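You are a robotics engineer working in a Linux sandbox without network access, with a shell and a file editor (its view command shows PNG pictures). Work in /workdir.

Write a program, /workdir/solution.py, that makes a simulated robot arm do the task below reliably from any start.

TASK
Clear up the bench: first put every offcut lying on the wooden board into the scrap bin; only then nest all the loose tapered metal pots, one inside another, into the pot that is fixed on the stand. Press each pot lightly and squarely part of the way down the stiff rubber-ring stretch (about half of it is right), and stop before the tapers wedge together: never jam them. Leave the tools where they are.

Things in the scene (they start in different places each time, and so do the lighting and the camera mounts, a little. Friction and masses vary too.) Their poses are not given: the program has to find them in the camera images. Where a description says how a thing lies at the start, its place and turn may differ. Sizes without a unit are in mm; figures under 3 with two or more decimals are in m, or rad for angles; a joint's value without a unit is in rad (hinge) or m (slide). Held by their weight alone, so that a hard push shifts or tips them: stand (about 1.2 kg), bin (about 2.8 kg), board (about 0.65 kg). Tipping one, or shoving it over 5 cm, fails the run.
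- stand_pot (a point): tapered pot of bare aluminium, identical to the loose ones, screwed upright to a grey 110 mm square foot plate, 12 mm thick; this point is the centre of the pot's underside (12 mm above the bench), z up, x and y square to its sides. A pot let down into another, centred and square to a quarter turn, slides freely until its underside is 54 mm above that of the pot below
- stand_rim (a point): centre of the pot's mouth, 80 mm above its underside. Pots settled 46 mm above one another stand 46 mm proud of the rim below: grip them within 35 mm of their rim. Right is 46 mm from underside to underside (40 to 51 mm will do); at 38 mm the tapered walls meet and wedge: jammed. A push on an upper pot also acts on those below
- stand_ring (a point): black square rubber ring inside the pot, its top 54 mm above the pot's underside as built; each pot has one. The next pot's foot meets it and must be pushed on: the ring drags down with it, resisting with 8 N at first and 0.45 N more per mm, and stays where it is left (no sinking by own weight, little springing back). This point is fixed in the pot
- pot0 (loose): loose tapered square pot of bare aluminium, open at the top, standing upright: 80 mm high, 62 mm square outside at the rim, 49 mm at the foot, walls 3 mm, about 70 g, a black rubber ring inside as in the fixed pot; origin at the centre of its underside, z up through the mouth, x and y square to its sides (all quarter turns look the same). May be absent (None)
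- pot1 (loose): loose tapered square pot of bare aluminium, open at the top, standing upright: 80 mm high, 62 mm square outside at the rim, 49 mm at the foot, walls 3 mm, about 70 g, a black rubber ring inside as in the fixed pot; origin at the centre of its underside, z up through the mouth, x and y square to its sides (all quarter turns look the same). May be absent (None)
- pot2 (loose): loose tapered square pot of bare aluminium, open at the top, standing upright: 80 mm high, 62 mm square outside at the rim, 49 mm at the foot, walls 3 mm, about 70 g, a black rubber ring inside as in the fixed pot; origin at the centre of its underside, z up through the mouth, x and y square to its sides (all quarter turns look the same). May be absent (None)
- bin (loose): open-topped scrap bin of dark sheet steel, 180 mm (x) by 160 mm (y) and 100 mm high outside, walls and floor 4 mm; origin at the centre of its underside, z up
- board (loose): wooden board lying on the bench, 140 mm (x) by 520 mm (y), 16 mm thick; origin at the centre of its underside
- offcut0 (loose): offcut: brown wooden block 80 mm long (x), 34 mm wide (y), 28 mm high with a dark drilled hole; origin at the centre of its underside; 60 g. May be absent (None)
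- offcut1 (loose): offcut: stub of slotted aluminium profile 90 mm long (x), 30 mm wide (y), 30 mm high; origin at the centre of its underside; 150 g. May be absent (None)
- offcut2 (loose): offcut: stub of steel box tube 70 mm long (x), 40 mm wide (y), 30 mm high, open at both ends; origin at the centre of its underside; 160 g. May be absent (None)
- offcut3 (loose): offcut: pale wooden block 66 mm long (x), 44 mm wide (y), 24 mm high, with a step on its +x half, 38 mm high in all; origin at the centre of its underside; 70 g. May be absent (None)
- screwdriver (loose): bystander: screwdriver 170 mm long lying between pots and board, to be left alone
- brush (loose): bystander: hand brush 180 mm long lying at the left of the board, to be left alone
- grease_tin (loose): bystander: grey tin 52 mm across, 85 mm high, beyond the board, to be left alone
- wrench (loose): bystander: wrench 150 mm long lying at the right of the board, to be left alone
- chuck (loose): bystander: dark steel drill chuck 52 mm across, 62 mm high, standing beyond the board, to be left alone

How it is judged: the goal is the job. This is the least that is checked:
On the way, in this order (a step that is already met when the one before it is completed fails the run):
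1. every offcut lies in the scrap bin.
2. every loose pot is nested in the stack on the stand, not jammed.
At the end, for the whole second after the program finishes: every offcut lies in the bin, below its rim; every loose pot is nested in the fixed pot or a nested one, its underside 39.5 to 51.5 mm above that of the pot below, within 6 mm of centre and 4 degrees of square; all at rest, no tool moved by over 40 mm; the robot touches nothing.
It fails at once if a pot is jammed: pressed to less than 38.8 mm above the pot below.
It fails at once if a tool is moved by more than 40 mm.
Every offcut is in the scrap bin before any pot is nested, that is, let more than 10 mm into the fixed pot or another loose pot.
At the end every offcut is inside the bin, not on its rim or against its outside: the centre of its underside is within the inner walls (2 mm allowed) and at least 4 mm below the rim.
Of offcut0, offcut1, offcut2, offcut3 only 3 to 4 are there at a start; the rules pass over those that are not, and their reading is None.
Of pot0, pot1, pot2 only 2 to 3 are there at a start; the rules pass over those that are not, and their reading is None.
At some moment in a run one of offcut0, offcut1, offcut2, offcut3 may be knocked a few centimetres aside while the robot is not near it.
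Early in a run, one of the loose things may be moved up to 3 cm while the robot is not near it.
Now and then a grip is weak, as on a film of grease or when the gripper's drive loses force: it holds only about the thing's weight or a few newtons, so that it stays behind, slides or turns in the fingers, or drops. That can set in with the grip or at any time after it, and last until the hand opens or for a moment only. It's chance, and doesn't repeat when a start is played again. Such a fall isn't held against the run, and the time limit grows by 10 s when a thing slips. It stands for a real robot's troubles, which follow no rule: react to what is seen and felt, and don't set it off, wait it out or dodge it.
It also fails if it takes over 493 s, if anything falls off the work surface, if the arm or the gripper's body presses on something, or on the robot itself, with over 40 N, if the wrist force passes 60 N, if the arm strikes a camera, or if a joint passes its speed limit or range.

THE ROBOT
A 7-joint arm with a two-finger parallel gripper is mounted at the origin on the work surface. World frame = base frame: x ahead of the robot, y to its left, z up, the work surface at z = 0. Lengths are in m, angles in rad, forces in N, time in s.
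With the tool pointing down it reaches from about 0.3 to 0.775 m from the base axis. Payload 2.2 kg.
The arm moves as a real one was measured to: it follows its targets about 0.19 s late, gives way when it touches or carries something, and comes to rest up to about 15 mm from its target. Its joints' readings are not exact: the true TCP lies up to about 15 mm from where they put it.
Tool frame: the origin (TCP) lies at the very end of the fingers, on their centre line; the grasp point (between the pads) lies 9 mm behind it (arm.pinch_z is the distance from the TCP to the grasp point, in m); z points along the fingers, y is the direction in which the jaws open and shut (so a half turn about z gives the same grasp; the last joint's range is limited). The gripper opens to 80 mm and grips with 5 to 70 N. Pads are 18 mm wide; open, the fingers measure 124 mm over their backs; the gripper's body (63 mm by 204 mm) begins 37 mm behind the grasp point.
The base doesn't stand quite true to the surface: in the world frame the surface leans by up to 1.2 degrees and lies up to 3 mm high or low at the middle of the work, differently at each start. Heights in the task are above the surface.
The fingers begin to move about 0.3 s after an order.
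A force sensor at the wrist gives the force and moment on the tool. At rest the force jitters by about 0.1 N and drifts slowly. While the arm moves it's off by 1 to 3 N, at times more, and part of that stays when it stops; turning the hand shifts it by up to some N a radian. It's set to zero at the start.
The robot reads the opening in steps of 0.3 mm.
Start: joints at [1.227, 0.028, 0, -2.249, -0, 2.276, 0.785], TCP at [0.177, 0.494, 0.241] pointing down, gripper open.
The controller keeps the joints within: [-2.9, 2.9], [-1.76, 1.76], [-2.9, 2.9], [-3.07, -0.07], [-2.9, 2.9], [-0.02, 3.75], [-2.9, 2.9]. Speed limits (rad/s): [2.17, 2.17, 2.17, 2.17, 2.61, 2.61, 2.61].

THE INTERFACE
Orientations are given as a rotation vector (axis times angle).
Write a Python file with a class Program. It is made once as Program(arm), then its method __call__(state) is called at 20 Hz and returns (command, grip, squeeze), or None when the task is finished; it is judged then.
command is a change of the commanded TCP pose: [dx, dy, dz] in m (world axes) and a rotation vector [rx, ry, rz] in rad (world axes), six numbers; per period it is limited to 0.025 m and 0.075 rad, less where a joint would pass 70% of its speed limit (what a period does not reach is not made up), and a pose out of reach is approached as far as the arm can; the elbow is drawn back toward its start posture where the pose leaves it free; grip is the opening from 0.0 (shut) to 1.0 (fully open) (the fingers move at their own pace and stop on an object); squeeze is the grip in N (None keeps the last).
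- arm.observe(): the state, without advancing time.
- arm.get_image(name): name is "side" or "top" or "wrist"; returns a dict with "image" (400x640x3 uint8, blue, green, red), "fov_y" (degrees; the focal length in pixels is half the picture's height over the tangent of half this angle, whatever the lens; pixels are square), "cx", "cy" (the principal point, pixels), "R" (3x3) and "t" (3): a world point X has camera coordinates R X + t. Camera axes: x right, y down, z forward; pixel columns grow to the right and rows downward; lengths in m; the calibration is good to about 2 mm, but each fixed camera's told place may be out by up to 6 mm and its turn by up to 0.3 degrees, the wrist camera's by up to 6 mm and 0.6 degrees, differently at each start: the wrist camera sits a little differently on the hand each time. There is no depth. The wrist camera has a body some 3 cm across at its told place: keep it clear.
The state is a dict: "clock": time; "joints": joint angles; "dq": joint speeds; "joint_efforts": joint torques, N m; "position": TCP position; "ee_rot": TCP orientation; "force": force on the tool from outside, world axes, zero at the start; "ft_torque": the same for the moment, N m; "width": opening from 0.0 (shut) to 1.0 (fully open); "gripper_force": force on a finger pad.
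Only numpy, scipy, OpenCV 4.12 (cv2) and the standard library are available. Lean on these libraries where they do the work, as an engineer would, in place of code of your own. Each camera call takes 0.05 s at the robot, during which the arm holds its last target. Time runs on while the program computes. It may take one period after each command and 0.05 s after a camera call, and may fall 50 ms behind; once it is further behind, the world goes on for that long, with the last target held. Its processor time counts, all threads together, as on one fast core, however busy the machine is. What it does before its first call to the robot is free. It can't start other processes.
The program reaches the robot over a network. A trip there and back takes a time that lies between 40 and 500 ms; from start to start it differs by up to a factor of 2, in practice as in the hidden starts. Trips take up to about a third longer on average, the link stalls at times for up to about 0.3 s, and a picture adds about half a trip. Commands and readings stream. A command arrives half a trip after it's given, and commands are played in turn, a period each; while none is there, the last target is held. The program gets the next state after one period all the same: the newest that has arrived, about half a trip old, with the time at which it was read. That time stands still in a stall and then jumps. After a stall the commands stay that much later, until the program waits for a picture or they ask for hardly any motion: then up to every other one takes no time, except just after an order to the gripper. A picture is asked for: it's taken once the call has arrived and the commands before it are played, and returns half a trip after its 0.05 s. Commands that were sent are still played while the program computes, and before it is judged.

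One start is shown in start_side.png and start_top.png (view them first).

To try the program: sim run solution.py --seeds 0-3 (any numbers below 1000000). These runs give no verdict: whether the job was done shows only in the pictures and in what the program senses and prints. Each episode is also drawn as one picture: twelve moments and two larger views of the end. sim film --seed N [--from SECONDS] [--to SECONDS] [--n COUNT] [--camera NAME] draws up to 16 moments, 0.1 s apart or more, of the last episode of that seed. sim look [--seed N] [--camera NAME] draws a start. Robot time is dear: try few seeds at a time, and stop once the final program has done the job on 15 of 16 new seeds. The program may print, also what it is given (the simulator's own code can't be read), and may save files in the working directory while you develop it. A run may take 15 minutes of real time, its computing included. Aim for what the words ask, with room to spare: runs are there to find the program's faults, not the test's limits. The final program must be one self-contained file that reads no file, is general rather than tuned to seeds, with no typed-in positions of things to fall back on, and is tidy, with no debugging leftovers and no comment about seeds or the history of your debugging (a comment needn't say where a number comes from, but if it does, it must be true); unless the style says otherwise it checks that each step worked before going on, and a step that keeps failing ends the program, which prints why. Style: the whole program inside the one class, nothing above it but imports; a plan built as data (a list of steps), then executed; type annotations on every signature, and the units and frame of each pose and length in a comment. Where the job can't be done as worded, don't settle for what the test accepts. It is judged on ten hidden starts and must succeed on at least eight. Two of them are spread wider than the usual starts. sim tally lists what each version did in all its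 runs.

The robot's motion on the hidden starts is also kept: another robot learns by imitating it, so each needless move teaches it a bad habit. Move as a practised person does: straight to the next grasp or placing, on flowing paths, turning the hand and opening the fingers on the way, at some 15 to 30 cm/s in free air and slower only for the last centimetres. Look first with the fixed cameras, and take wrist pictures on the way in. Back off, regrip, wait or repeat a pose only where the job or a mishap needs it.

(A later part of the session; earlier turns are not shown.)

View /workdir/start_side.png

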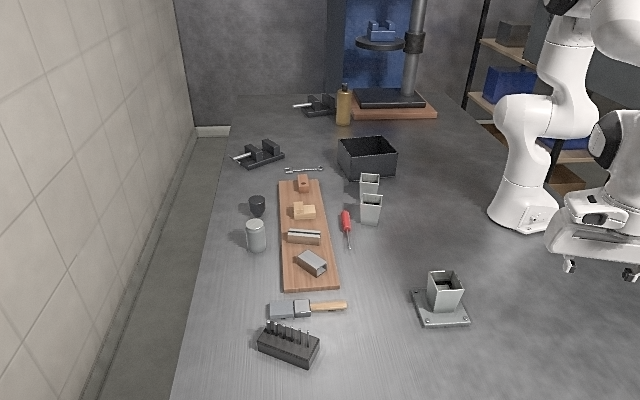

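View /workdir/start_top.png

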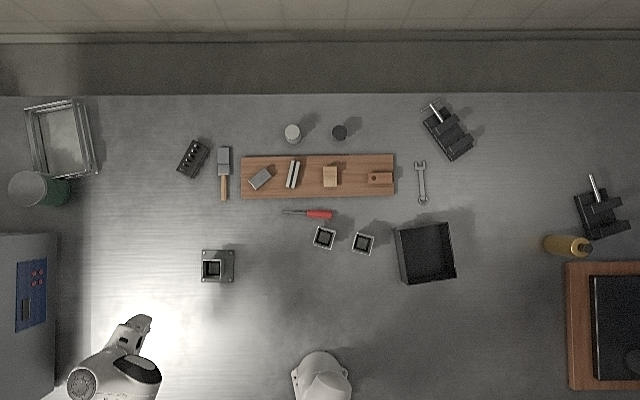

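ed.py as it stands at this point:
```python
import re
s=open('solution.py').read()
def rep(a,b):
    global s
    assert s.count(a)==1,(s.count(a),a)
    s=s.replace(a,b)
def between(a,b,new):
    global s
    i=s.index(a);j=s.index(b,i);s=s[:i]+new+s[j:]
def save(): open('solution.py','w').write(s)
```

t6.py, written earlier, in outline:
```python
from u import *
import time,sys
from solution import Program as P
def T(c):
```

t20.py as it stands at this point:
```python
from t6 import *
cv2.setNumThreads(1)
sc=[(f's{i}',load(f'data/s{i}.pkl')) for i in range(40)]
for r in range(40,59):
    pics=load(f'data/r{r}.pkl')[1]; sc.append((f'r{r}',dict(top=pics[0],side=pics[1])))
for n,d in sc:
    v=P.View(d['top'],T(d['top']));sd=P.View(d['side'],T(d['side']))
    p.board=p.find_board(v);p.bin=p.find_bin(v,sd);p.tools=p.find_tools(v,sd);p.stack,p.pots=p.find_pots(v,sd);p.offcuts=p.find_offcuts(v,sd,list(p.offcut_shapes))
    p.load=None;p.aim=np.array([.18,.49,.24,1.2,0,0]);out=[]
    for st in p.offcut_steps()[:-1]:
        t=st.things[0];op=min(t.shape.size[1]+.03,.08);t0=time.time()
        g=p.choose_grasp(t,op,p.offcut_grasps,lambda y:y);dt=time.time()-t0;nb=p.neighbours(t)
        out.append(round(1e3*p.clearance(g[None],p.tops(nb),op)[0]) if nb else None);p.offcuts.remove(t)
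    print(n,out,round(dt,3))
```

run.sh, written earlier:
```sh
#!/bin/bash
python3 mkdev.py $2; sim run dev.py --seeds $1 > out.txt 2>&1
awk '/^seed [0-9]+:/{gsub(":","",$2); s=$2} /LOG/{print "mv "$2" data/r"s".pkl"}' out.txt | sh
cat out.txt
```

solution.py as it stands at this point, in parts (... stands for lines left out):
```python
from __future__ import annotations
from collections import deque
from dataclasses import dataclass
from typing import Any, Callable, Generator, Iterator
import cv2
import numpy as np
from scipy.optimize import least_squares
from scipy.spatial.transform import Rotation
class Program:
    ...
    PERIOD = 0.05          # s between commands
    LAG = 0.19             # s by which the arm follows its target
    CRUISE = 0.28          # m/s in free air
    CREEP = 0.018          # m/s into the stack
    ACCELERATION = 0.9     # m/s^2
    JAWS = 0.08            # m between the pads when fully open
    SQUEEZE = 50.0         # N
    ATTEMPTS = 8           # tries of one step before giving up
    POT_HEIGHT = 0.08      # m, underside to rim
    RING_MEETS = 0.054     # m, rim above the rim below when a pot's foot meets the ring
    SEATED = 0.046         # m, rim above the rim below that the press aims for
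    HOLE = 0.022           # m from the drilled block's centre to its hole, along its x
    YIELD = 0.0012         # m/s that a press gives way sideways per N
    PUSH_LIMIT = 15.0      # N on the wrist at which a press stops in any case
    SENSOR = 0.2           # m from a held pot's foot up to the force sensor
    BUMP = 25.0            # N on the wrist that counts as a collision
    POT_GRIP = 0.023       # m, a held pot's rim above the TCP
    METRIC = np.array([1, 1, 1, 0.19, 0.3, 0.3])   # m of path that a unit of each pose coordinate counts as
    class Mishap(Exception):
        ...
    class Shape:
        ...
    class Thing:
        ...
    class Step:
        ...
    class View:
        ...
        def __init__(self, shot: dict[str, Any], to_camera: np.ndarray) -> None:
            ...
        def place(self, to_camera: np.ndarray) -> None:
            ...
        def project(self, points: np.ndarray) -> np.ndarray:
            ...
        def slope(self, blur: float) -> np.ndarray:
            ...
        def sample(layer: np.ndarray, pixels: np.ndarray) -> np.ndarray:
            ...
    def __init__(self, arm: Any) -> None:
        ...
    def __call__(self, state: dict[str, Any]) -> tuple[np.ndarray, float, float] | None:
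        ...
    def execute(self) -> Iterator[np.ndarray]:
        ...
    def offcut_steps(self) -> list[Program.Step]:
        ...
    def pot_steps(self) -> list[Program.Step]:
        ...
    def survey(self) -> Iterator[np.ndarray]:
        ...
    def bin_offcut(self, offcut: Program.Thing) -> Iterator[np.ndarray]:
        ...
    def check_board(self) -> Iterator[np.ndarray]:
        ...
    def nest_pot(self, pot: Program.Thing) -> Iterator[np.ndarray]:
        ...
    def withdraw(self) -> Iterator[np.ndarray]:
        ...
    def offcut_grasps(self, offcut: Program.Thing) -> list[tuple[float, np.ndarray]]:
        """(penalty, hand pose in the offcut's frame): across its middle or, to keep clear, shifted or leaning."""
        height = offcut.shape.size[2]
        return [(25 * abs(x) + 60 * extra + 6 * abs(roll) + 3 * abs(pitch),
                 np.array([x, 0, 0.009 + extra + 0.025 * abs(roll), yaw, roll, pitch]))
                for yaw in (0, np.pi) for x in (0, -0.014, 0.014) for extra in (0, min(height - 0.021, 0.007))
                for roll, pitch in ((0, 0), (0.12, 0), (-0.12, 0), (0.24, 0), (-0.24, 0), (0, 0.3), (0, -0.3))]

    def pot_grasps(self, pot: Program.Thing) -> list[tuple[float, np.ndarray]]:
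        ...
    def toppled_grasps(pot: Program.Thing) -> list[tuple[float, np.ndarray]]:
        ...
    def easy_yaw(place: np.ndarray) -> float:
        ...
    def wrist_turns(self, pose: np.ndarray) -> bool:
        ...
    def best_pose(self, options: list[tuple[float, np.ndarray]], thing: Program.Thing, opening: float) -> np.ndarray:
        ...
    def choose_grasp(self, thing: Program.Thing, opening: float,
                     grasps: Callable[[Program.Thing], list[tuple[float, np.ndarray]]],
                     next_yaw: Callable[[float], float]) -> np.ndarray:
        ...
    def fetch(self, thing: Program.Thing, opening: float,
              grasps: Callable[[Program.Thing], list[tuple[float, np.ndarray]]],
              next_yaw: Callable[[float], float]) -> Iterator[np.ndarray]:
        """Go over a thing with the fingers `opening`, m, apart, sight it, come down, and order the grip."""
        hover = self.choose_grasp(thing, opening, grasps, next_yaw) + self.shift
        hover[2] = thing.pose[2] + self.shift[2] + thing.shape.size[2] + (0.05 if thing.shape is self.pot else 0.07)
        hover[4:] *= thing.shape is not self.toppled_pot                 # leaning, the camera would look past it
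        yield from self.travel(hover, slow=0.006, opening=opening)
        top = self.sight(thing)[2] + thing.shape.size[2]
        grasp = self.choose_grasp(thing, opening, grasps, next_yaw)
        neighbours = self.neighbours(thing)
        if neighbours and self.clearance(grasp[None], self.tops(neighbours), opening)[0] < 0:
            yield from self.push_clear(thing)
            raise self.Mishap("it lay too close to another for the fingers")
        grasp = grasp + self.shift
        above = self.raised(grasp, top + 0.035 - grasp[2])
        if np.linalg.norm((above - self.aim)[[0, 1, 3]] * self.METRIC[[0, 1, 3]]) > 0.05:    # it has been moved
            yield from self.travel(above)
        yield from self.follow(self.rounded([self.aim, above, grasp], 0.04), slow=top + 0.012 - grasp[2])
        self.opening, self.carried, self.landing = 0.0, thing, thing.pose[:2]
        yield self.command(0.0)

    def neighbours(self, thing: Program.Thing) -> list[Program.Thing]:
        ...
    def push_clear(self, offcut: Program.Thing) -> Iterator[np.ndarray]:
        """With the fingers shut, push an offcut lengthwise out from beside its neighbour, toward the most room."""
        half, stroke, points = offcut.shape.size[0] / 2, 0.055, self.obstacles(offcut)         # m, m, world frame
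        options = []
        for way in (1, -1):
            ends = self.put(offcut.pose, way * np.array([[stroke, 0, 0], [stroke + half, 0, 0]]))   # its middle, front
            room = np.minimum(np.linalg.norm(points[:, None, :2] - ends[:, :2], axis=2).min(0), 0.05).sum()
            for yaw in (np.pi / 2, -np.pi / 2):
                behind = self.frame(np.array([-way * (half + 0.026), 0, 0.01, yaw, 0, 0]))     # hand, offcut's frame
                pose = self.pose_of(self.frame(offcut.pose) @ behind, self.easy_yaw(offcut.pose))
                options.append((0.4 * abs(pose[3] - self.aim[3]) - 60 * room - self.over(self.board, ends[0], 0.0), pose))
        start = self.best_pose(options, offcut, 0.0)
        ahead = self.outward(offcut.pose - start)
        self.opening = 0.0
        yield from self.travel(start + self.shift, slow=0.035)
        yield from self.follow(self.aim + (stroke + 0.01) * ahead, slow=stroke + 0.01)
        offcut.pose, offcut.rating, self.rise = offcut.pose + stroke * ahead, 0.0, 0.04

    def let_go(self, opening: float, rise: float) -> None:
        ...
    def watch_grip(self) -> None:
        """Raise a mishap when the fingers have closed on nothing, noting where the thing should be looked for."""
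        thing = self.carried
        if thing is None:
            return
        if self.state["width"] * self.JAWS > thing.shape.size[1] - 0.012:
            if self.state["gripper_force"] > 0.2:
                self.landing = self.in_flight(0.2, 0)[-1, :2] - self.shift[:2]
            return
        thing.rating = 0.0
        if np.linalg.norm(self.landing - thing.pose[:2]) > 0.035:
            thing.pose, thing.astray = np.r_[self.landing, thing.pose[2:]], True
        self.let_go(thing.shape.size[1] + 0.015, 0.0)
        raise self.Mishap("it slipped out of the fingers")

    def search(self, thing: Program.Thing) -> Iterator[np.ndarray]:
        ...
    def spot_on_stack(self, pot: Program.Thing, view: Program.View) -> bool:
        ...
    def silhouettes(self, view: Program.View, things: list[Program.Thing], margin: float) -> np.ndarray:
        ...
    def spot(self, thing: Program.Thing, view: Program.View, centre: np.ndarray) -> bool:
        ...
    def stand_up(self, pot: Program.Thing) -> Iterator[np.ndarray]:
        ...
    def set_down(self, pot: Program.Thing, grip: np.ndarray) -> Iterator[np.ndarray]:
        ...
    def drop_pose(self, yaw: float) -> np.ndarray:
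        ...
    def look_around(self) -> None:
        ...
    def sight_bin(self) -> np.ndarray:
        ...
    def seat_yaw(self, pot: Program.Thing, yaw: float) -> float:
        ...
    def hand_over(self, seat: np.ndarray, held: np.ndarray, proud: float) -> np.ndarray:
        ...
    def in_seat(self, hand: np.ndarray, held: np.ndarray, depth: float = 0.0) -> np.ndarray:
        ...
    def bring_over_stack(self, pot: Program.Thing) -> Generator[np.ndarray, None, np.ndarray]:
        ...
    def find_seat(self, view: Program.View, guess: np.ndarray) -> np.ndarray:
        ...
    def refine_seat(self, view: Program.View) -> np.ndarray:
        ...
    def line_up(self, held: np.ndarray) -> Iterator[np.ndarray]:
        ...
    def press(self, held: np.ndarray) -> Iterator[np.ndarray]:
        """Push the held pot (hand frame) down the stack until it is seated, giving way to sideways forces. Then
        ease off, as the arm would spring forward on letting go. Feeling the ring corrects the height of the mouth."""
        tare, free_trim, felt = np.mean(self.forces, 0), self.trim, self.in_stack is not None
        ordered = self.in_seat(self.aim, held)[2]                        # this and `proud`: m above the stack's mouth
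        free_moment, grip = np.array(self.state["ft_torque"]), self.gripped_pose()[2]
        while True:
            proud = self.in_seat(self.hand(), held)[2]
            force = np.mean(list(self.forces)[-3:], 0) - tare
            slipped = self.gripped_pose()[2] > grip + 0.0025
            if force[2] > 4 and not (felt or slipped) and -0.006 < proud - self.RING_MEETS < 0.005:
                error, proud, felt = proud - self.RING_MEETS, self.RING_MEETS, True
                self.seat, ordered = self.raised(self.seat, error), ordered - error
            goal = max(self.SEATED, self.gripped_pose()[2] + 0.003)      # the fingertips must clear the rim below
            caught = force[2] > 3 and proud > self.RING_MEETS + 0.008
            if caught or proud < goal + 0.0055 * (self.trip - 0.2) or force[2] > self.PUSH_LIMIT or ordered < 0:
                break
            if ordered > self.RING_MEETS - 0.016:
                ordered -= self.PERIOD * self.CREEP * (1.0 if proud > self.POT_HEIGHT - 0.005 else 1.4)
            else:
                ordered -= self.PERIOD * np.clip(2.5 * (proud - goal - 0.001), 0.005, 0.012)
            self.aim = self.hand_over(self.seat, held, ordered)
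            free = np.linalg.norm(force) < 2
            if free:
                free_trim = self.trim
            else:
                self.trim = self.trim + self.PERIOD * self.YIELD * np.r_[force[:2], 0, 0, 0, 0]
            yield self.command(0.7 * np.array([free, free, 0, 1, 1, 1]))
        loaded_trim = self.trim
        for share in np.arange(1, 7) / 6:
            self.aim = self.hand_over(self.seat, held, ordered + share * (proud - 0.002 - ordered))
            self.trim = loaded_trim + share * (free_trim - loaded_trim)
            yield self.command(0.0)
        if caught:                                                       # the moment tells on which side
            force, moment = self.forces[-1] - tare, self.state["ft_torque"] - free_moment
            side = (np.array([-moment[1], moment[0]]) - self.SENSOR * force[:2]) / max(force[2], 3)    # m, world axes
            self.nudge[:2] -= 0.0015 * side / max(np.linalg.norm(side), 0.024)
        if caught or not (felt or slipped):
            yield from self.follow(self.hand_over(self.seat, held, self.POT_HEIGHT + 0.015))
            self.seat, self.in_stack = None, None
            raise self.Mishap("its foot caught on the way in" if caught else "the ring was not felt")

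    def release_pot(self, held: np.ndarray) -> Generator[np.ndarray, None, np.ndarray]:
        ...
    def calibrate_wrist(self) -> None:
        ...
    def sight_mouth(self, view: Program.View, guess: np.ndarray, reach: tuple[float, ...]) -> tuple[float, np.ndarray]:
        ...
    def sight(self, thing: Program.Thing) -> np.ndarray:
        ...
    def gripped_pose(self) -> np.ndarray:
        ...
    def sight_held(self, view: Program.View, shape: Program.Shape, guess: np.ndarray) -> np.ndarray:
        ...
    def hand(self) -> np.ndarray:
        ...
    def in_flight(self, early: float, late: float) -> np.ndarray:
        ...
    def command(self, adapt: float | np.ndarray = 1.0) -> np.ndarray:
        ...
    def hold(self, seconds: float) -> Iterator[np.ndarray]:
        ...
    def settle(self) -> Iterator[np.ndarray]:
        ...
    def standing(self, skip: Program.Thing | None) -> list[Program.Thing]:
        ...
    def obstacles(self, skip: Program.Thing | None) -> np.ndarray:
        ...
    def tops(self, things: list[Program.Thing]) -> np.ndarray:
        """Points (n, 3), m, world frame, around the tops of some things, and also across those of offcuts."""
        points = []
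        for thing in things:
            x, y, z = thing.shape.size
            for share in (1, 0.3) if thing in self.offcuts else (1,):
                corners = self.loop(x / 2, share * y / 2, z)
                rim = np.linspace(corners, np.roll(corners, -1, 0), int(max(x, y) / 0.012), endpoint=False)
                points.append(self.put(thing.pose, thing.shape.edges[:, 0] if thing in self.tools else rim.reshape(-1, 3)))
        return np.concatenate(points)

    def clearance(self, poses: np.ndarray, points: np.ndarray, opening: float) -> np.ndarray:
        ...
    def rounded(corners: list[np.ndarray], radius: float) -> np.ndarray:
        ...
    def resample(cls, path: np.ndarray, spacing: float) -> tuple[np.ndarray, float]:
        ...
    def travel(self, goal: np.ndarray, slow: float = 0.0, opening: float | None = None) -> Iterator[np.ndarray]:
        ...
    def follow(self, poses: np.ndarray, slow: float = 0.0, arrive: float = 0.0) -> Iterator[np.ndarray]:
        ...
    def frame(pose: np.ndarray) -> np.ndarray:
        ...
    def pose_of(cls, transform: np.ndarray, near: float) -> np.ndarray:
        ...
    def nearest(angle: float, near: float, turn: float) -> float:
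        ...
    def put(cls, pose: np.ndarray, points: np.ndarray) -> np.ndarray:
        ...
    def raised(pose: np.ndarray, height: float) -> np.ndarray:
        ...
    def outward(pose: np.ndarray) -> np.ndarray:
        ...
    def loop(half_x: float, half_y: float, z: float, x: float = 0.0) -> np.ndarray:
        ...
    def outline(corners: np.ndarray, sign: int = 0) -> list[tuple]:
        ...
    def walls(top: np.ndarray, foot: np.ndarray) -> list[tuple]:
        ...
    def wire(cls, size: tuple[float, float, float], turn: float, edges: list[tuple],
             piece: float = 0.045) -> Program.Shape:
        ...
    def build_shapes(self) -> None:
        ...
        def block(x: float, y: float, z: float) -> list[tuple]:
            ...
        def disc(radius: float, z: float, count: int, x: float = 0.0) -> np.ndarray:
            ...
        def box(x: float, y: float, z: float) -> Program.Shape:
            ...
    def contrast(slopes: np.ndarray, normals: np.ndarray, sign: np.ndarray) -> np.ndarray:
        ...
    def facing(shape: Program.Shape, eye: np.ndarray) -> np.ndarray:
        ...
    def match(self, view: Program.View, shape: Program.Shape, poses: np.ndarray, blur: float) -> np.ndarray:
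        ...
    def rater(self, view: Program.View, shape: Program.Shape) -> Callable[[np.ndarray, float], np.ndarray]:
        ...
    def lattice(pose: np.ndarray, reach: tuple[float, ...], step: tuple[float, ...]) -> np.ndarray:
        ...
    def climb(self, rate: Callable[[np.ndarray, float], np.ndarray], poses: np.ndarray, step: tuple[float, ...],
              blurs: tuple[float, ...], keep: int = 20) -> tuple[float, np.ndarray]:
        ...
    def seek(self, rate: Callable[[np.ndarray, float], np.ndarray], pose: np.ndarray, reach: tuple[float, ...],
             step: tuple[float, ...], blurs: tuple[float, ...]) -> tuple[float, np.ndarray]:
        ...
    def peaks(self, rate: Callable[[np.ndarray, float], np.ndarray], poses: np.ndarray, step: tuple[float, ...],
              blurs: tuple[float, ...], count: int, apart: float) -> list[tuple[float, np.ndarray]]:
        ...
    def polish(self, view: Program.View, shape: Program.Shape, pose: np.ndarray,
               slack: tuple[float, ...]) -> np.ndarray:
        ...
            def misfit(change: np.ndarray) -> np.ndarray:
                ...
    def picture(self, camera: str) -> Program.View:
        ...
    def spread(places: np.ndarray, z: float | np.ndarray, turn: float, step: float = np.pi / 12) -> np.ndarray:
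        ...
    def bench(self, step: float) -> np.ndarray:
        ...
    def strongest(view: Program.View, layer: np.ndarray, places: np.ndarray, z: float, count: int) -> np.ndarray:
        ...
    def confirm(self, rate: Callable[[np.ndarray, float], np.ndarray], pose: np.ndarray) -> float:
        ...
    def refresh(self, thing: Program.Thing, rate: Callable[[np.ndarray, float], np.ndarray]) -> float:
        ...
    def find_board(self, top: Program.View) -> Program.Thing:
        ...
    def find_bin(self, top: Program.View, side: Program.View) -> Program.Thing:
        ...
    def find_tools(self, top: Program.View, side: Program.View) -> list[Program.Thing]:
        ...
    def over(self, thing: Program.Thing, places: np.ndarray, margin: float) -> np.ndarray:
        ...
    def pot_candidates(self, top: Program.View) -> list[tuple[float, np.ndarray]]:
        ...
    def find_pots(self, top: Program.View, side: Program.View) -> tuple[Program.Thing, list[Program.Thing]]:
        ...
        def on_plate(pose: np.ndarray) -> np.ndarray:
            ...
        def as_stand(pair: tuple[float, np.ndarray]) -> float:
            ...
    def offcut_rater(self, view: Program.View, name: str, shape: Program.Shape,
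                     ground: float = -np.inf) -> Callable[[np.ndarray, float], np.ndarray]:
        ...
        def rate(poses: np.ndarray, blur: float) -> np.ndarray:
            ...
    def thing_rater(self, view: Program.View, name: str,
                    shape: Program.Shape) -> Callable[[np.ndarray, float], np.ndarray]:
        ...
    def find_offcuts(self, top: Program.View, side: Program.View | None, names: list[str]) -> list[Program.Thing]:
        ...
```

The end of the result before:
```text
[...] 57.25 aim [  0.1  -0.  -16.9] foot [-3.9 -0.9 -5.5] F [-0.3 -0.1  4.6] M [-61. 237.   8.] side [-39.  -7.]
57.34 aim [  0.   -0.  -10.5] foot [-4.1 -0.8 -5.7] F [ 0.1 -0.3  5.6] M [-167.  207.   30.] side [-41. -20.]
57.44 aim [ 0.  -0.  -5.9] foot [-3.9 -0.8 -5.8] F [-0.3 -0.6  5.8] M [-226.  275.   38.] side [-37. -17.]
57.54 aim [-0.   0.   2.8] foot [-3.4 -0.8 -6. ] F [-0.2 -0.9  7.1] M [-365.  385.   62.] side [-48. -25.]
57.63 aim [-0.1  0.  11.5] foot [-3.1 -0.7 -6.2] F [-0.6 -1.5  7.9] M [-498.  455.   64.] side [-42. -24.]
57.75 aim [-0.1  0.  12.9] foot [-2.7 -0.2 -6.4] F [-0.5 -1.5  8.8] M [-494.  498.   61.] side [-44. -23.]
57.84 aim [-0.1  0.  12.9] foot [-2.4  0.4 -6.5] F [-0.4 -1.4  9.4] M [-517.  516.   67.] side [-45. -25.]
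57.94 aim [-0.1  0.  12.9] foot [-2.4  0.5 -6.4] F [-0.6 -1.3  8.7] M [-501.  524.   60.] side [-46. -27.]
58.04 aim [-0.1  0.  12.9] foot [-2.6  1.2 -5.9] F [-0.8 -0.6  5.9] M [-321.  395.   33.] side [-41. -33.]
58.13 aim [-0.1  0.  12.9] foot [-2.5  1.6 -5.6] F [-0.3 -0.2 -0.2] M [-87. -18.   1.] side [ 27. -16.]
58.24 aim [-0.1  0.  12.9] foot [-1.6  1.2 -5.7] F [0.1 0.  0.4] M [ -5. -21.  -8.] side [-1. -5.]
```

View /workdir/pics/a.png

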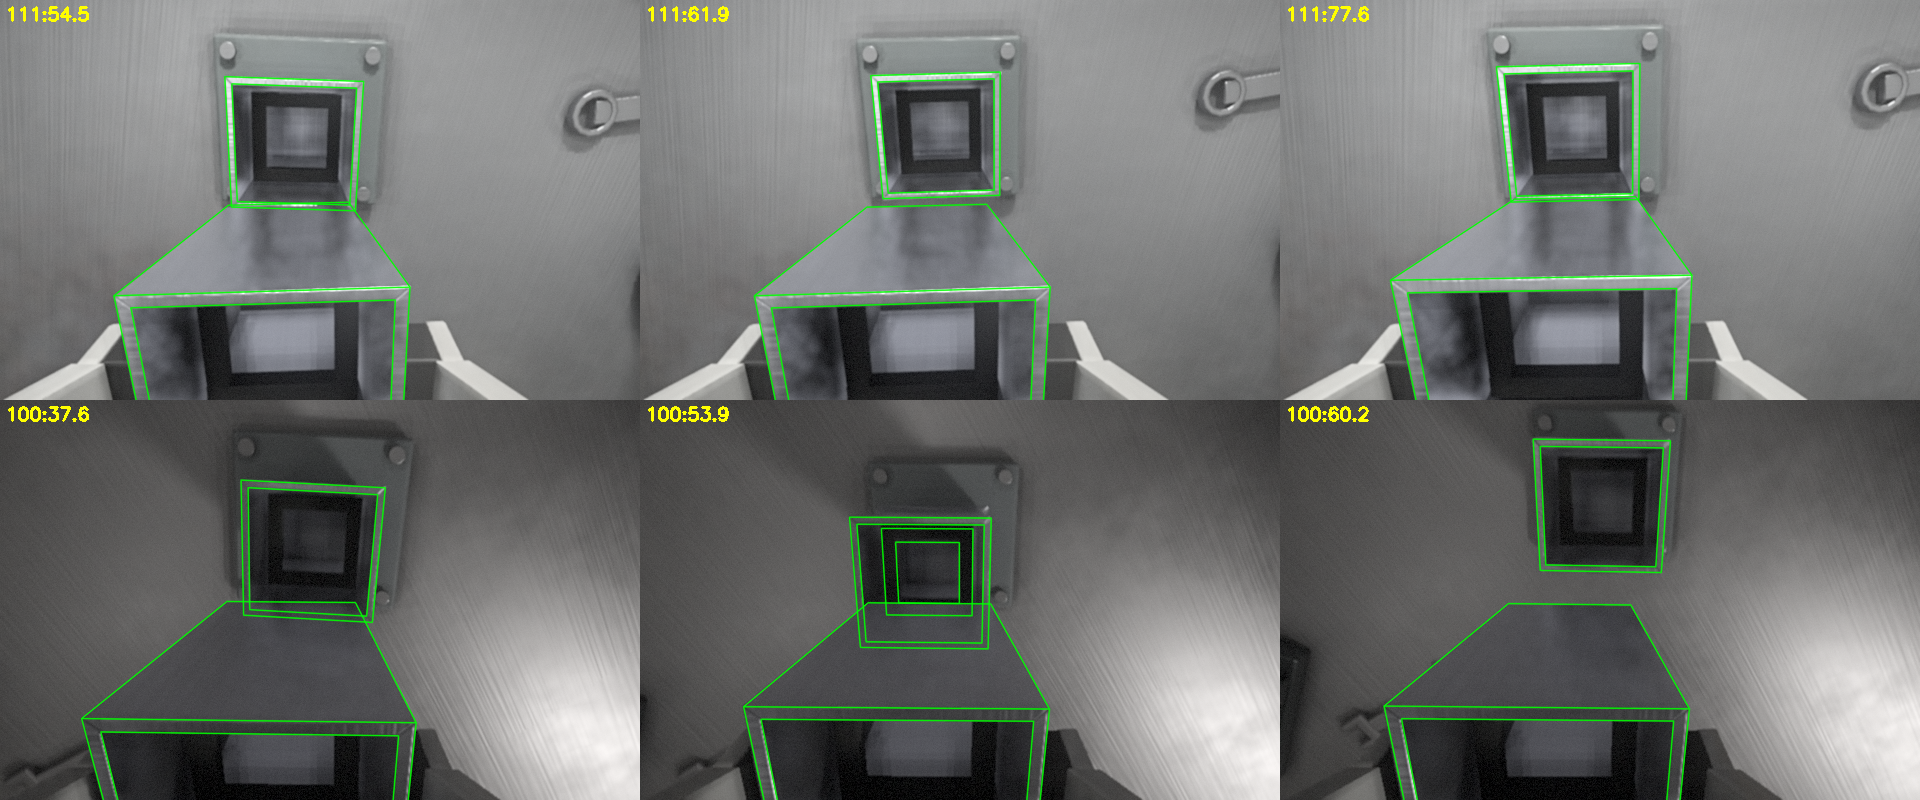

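```bash
cd /workdir; python3 - <<'E'
from ed import *
rep('''        free_moment, grip = np.array(self.state["ft_torque"]), self.gripped_pose()[2]
''','''        free_moment, grip = np.array(self.state["ft_torque"]), self.gripped_pose()[2]
        caught = 0.0                                                     # s for which the foot has been on the rim
''')
rep('''            caught = force[2] > 3 and proud > self.RING_MEETS + 0.008
            if caught or proud < goal + 0.0055 * (self.trip - 0.2) or force[2] > self.PUSH_LIMIT or ordered < 0:
                break
            if ordered > self.RING_MEETS - 0.016:
                ordered -= self.PERIOD * self.CREEP * (1.0 if proud > self.POT_HEIGHT - 0.005 else 1.4)
            else:
                ordered -= self.PERIOD * np.clip(2.5 * (proud - goal - 0.001), 0.005, 0.012)
''','''            caught = caught + self.PERIOD if force[2] > 3 and proud > self.RING_MEETS + 0.008 else 0.0
            if caught > 0.42 or proud < goal + 0.0055 * (self.trip - 0.2) or force[2] > self.PUSH_LIMIT or ordered < 0:
                break
            if caught:                                                   # a foot that only grazes soon slides in
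                speed = 0.0
            elif ordered > self.RING_MEETS - 0.016:
                speed = self.CREEP * (1.0 if proud > self.POT_HEIGHT - 0.005 else 1.4)
            else:
                speed = np.clip(2.5 * (proud - goal - 0.001), 0.005, 0.012)
            ordered -= self.PERIOD * speed
''')
rep('''        if caught:                                                       # the moment tells on which side
            force, moment = self.forces[-1] - tare, self.state["ft_torque"] - free_moment
            side = (np.array([-moment[1], moment[0]]) - self.SENSOR * force[:2]) / max(force[2], 3)    # m, world axes
            self.nudge[:2] -= 0.0015 * side / max(np.linalg.norm(side), 0.024)
''','')
rep('''        loaded_trim = self.trim
''','''        if caught:                                                       # the moment tells on which side
            moment = self.state["ft_torque"] - free_moment
            side = (np.array([-moment[1], moment[0]]) - self.SENSOR * force[:2]) / force[2]            # m, world axes
            self.nudge[:2] -= 0.0015 * side / max(np.linalg.norm(side), 0.024)
        loaded_trim = self.trim
''')
between('''        hover = self.choose_grasp(''','''        grasp = self.choose_grasp(thing, opening, grasps, next_yaw)
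        neigh''','''        above_top = 0.05 if thing.shape is self.pot else 0.07            # m
        for _ in range(2):                                               # from aside, a finger may hide a neighbour
            hover, expected = self.choose_grasp(thing, opening, grasps, next_yaw) + self.shift, thing.pose
            hover[2] = thing.pose[2] + self.shift[2] + thing.shape.size[2] + above_top
            hover[4:] *= thing.shape is not self.toppled_pot             # leaning, the camera would look past it
            yield from self.travel(hover, slow=0.006, opening=opening)
            top = self.sight(thing)[2] + thing.shape.size[2]
            neighbours = self.neighbours(thing)
            if not neighbours or np.linalg.norm((thing.pose - expected)[:2]) < 0.025:
                break
''')
rep('''        neighbours = self.neighbours(thing)
        if neighbours and''','''        if neighbours and''')
rep('''it slipped out of the fingers''','''it is not in the fingers''')
rep('''                options.append((0.4 * abs(pose[3] - self.aim[3]) - 60 * room - self.over(self.board, ends[0], 0.0), pose))
''','''                options.append((cost + 0.4 * abs(pose[3] - self.aim[3]), pose))
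''')
rep('''.min(0), 0.05).sum()
''','''.min(0), 0.05).sum()
            cost = (not self.over(self.board, ends[0], 0.0)) - 60 * room
''')
rep('''                points.append(self.put(thing.pose, thing.shape.edges[:, 0] if thing in self.tools else rim.reshape(-1, 3)))
''','''                own = thing.shape.edges[:, 0] if thing in self.tools else rim.reshape(-1, 3)
                points.append(self.put(thing.pose, own))
''')
save()
E
awk 'length>120' solution.py; grep -n "def fetch" -A52 solution.py; ./run.sh 100,111; sim film --seed 111 --from 21.5 --to 34 --n 16 --camera wrist
```

```text
320:    def fetch(self, thing: Program.Thing, opening: float,
321-              grasps: Callable[[Program.Thing], list[tuple[float, np.ndarray]]],
322-              next_yaw: Callable[[float], float]) -> Iterator[np.ndarray]:
323-        """Go over a thing with the fingers `opening`, m, apart, sight it, come down, and order the grip."""
324-        above_top = 0.05 if thing.shape is self.pot else 0.07            # m
325-        for _ in range(2):                                               # from aside, a finger may hide a neighbour
326-            hover, expected = self.choose_grasp(thing, opening, grasps, next_yaw) + self.shift, thing.pose
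327-            hover[2] = thing.pose[2] + self.shift[2] + thing.shape.size[2] + above_top
328-            hover[4:] *= thing.shape is not self.toppled_pot             # leaning, the camera would look past it
329-            yield from self.travel(hover, slow=0.006, opening=opening)
330-            top = self.sight(thing)[2] + thing.shape.size[2]
331-            neighbours = self.neighbours(thing)
332-            if not neighbours or np.linalg.norm((thing.pose - expected)[:2]) < 0.025:
333-                break
334-        grasp = self.choose_grasp(thing, opening, grasps, next_yaw)
335-        if neighbours and self.clearance(grasp[None], self.tops(neighbours), opening)[0] < 0:
336-            yield from self.push_clear(thing)
337-            raise self.Mishap("it lay too close to another for the fingers")
338-        grasp = grasp + self.shift
339-        above = self.raised(grasp, top + 0.035 - grasp[2])
340-        if np.linalg.norm((above - self.aim)[[0, 1, 3]] * self.METRIC[[0, 1, 3]]) > 0.05:    # it has been moved
341-            yield from self.travel(above)
342-        yield from self.follow(self.rounded([self.aim, above, grasp], 0.04), slow=top + 0.012 - grasp[2])
343-        self.opening, self.carried, self.landing = 0.0, thing, thing.pose[:2]
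344-        yield self.command(0.0)
345-
346-    def neighbours(self, thing: Program.Thing) -> list[Program.Thing]:
347-        """The other offcuts that lie near enough to a thing to be in the fingers' way."""
348-        return [other for other in self.offcuts
349-                if other is not thing and np.linalg.norm((other.pose - thing.pose)[:2]) < 0.12]
350-
351-    def push_clear(self, offcut: Program.Thing) -> Iterator[np.ndarray]:
352-        """With the fingers shut, push an offcut lengthwise out from beside its neighbour, toward the most room."""
353-        half, stroke, points = offcut.shape.size[0] / 2, 0.055, self.obstacles(offcut)         # m, m, world frame
354-        options = []
355-        for way in (1, -1):
356-            ends = self.put(offcut.pose, way * np.array([[stroke, 0, 0], [stroke + half, 0, 0]]))   # its middle, front
357-            room = np.minimum(np.linalg.norm(points[:, None, :2] - ends[:, :2], axis=2).min(0), 0.05).sum()
358-            cost = (not self.over(self.board, ends[0], 0.0)) - 60 * room
359-            for yaw in (np.pi / 2, -np.pi / 2):
360-                behind = self.frame(np.array([-way * (half + 0.026), 0, 0.01, yaw, 0, 0]))     # hand, offcut's frame
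361-                pose = self.pose_of(self.frame(offcut.pose) @ behind, self.easy_yaw(offcut.pose))
362-                options.append((cost + 0.4 * abs(pose[3] - self.aim[3]), pose))
363-        start = self.best_pose(options, offcut, 0.0)
364-        ahead = self.outward(offcut.pose - start)
365-        self.opening = 0.0
366-        yield from self.travel(start + self.shift, slow=0.035)
367-        yield from self.follow(self.aim + (stroke + 0.01) * ahead, slow=stroke + 0.01)
368-        offcut.pose, offcut.rating, self.rise = offcut.pose + stroke * ahead, 0.0, 0.04
369-
370-    def let_go(self, opening: float, rise: float) -> None:
371-        """Order the fingers to open to `opening`, m; the hand is then to leave straight up for `rise`, m."""
372-        self.opening, self.rise, self.load, self.carried = min(opening, self.JAWS), rise, None, None
seed 100: ran (75.15 s, 1.48 s of it while the program computed)
  peaks (forces smoothed over 0.04 s; joint_speed as a share of its limit): {'wrist_N': 13.28, 'joint_speed': 0.53}
    Found 2 loose pots and the profile, stepped block, tube.
      2.5 s  done: survey the bench
        [5.8] sight stepped block [ 12.3   4.1  10.1  21.4  19.3 -11.7]
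     11.6 s  done: bin the stepped block
        [14.3] sight profile [ -1.6 -11.1 -10.2   3.3 -11.8 -12.8]
     19.0 s  done: bin the profile
        [22.2] sight tube [ -3.    2.2   6.5 -13.3  12.3 -14.7]
     27.4 s  done: bin the tube
     28.2 s  done: check that the board is clear
        [32.1] mouth 0.49 [ -3.1  -0.8 -11.2 124.4 -14.   -6.3]
        [37.5] held [ -0.7   0.2  29.8   2.  -17.8 -38.2] w 29.6 r 0.39
        [37.5] mouth 0.53 [ -4.4   1.2   7.8 -17.6  -3.1   3.1]
        [40.6] gate after 3.1 [-1.8  0.4  4.6]
        [44.7] press 4.5s entry [0.6 1.4] ring -0.4 end [-1.7  0.4 47.4] F rad,tan,z [-0.8  0.5 12.2] peak [-0.8  0.3 13.2]
        [45.6] held [ -0.9   0.2  29.9   0.1 -13.4 -44.1] w 29.6 r 0.40
    With pot 2 the stack has grown by 46.1 mm.
     45.6 s  done: nest pot 2
        [48.9] mouth 0.56 [  3.7   5.2   2.  -14.7 -23.1   4.5]
        [53.8] held [ -2.7  -0.1  23.2  -5.    4.3 -25.2] w 23.4 r 0.42
        [53.8] refine [2.174 0.939] r 0.52 trip 0.49
        [55.8] gate after 2.0 [-2.5  0.5  4.4]
        [58.0] press 2.6s entry [-3.4 -0.8] ring +nan end [-2.5  0.4 75.6] F rad,tan,z [-1.6  0.3  8.9] peak [-1.6  0.3  9.1]
     58.0 s  nest pot 1: its foot caught on the way in
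        [60.4] held [ -2.7  -0.   23.3  -5.7   5.8 -19.8] w 23.4 r 0.40
        [60.4] mouth 0.62 [ -5.5  -8.2  -2.   -0.4 -25.5  17.7]
        [63.4] gate after 3.0 [-1.2 -1.1  6.5]
        [67.0] press 4.0s entry [-1.4 -1.2] ring -0.0 end [-1.8  0.2 47.7] F rad,tan,z [-4.   1.2 12.5] peak [-3.2  0.9 13.5]
        [67.9] held [ -2.6  -0.1  23.2  -5.    5.  -24.1] w 23.5 r 0.41
    With pot 1 the stack has grown by 45.1 mm.
     67.9 s  done: nest pot 1
     68.8 s  done: withdraw
    END 68.8
seed 111: ran (56.7 s, 2.35 s of it while the program computed)
  peaks (forces smoothed over 0.04 s; joint_speed as a share of its limit): {'wrist_N': 10.63, 'joint_speed': 0.46}
    Found 3 loose pots and the profile, stepped block, drilled block, tube.
      2.2 s  done: survey the bench
        [5.6] sight tube [  6.5  -3.7   6.9  11.3 -35.8 -27.6]
     11.2 s  done: bin the tube
        [13.9] sight stepped block [ -1.6  -1.4   0.3   6.  -16.5  -5.8]
     18.9 s  done: bin the stepped block
        [21.9] sight drilled block [ -9.6 -45.9   1.9 -92.8 -18.3  -3.9]
        [23.4] sight drilled block [ -1.6   0.   -1.    1.8  -8.6 -12.2]
     25.7 s  bin the drilled block: it is not in the fingers
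        [27.6] sight drilled block [  0.3  -5.1   0.6 -14.5 -12.2  -3.7]
     29.7 s  bin the drilled block: it is not in the fingers
        [31.6] sight drilled block [ -6.1 -10.2  -0.4  -2.9 -19.1 -11.7]
     33.7 s  bin the drilled block: it is not in the fingers
        [35.6] sight drilled block [ -2.3  -5.4   2.1 -23.5  -3.2  -8.6]
     37.8 s  bin the drilled block: it is not in the fingers
        [39.7] sight drilled block [ -3.6 -10.   -1.9   8.4 -18.  -12.3]
     41.8 s  bin the drilled block: it is not in the fingers
        [43.7] sight drilled block [ -1.4  -6.9   0.1 -15.5 -17.8  -8.4]
     45.8 s  bin the drilled block: it is not in the fingers
        [47.7] sight drilled block [ -3.1  -8.7   0.1  -3.1 -16.8 -10.9]
     49.9 s  bin the drilled block: it is not in the fingers
        [51.8] sight drilled block [ -2.6  -8.2  -0.  -13.6 -17.9  -7.5]
     53.9 s  bin the drilled block: it is not in the fingers
    Giving up: 'bin the drilled block' failed 8 times, last because it is not in the fingers.
    END 53.9
2 run
picture: /workdir/pics/part_5_111.png
```

```bash
cd /workdir; cat > t22.py <<'E'
from t6 import *
log,pics,fits=load('data/r111.pkl');c,s=pics[:2]
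v=P.View(c,T(c));sd=P.View(s,T(s))
p.board=p.find_board(v);p.bin=p.find_bin(v,sd);p.tools=p.find_tools(v,sd);p.stack,p.pots=p.find_pots(v,sd);p.offcuts=p.find_offcuts(v,sd,list(p.offcut_shapes))
pr=[t for t in p.offcuts if t.name=='profile'][0];bl=[t for t in p.offcuts if t.name=='drilled block'][0];print(pr.pose*1e3,bl.pose*1e3)
ims=[]
for c in [q for q in pics if q['name']=='wrist' and 21<q['st']['clock']<41]:
    w=P.View(c,T(c));sh=np.array([.005,-.005,.007,0,0,0]);im=c['image'].copy()
    rb,b=p.seek(p.thing_rater(w,bl.name,bl.shape),bl.pose+sh,(.08,.09,0,.5),(.004,.004,0,.16),(2.5,1.5,1,.7))
    t0=time.time();r,q=p.seek(p.thing_rater(w,pr.name,pr.shape),pr.pose+sh,(.036,.036,0,.48),(.004,.004,0,.16),(2.5,1.5,1,.7));dt=time.time()-t0
    print(round(c['st']['clock'],1),'block',round(rb,2),(b-bl.pose-sh)*1e3,'prof',round(r,2),(q-pr.pose-sh)*1e3,round(dt,3))
    draw(im,w,bl.shape,b);draw(im,w,pr.shape,q,1,(0,0,255));draw(im,w,pr.shape,pr.pose+sh,1,(255,0,0));ims.append(im)
cv2.imwrite('pics/a.png',np.vstack([np.hstack(ims[i:i+3]) for i in (0,3)]))
E
OMP_NUM_THREADS=1 python3 t22.py
```

View /workdir/pics/a.png

```text
[ 633.29 -150.73   16.   1682.6     0.      0.  ] [ 668.36  -61.5    16.   5330.      0.      0.  ]
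21.9 block 0.44 [ -6.5 -48.5  -0.  -80.    0.    0. ] prof 0.45 [ -3.    5.5  -0.  160.    0.    0. ] 0.013
23.4 block 0.48 [ -9.5 -47.5  -0.  -80.    0.    0. ] prof 0.64 [ -2.  -8.  -0. 140.   0.   0.] 0.01
27.6 block 0.42 [  -9.   -52.5   -0.  -100.     0.     0. ] prof 0.53 [  0.5 -12.   -0.  300.    0.    0. ] 0.012
31.6 block 0.42 [ -15.5  -62.5   -0.  -100.     0.     0. ] prof 0.55 [ -5.5 -15.   -0.  400.    0.    0. ] 0.011
35.6 block 0.4 [ -18.   -69.5   -0.  -120.     0.     0. ] prof 0.57 [ -9.5 -20.   -0.  400.    0.    0. ] 0.011
39.7 block 0.42 [ -21.5  -78.5   -0.  -120.     0.     0. ] prof 0.54 [-16.  -24.5  -0.  400.    0.    0. ] 0.012
```

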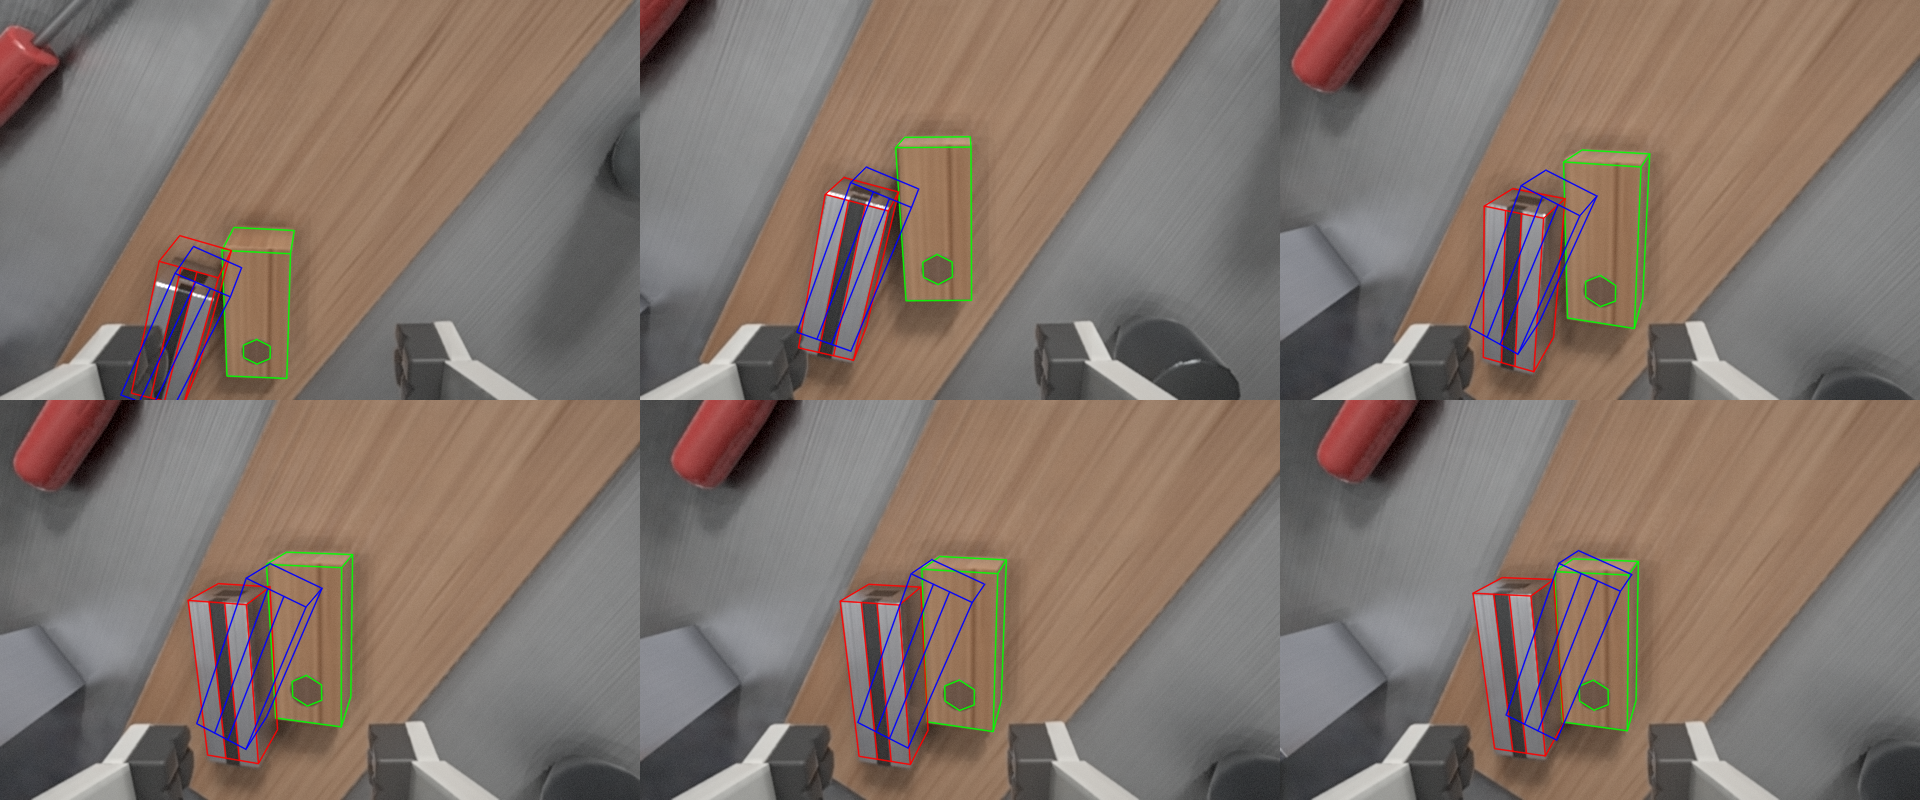

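```bash
cd /workdir; cat >> t22.py <<'E'
p.load=None;p.aim=np.array([.65,-.1,.13,2.1,0,0]);p.offcuts=[pr,bl];b0,q0=bl.pose.copy(),pr.pose.copy()
for db,dq in (([-9.5,-47.5,0,-80],[-2,-8,0,140]),([-9,-52.5,0,-100],[.5,-12,0,300]),([-15.5,-62.5,0,-100],[-5.5,-15,0,400])):
    bl.pose=b0+np.r_[db,0,0]/1e3;pr.pose=q0+np.r_[dq,0,0]/1e3
    g=p.choose_grasp(bl,.064,p.offcut_grasps,lambda y:y);print(p.pose_of(np.linalg.inv(p.frame(bl.pose))@p.frame(g),0)*1e3,p.clearance(g[None],p.tops([pr]),.064)*1e3)
E
export OMP_NUM_THREADS=1; python3 t22.py | tail -3; python3 - <<'E'
from ed import *
rep("0.009 + extra + 0.025 * abs(roll)","0.009 + max(extra, 0.025 * abs(roll))")
rep("self.tops(neighbours), opening)[0] < 0:","self.tops(neighbours), opening)[0] < 0.002:")
save()
E
python3 t22.py | tail -3; python3 t20.py | grep -E "[\[ ]-?[0-9][],]"
```

```text
[    0.       0.      22.   -3141.59  -240.       0.  ] [0.73]
[    0.       0.      22.   -3141.59  -240.       0.  ] [1.37]
[    0.       0.       9.   -3141.59    -0.       0.  ] [-5.82]
[    0.       0.       9.   -3141.59    -0.       0.  ] [-7.48]
[    0.       0.       9.   -3141.59    -0.       0.  ] [-6.46]
[    0.       0.       9.   -3141.59    -0.       0.  ] [-5.82]
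s7 [None, 8, 46, None] 0.022
r45 [30, 41, 9, None] 0.018
r52 [None, 8, None] 0.018
r58 [None, 17, 8, None] 0.017
```

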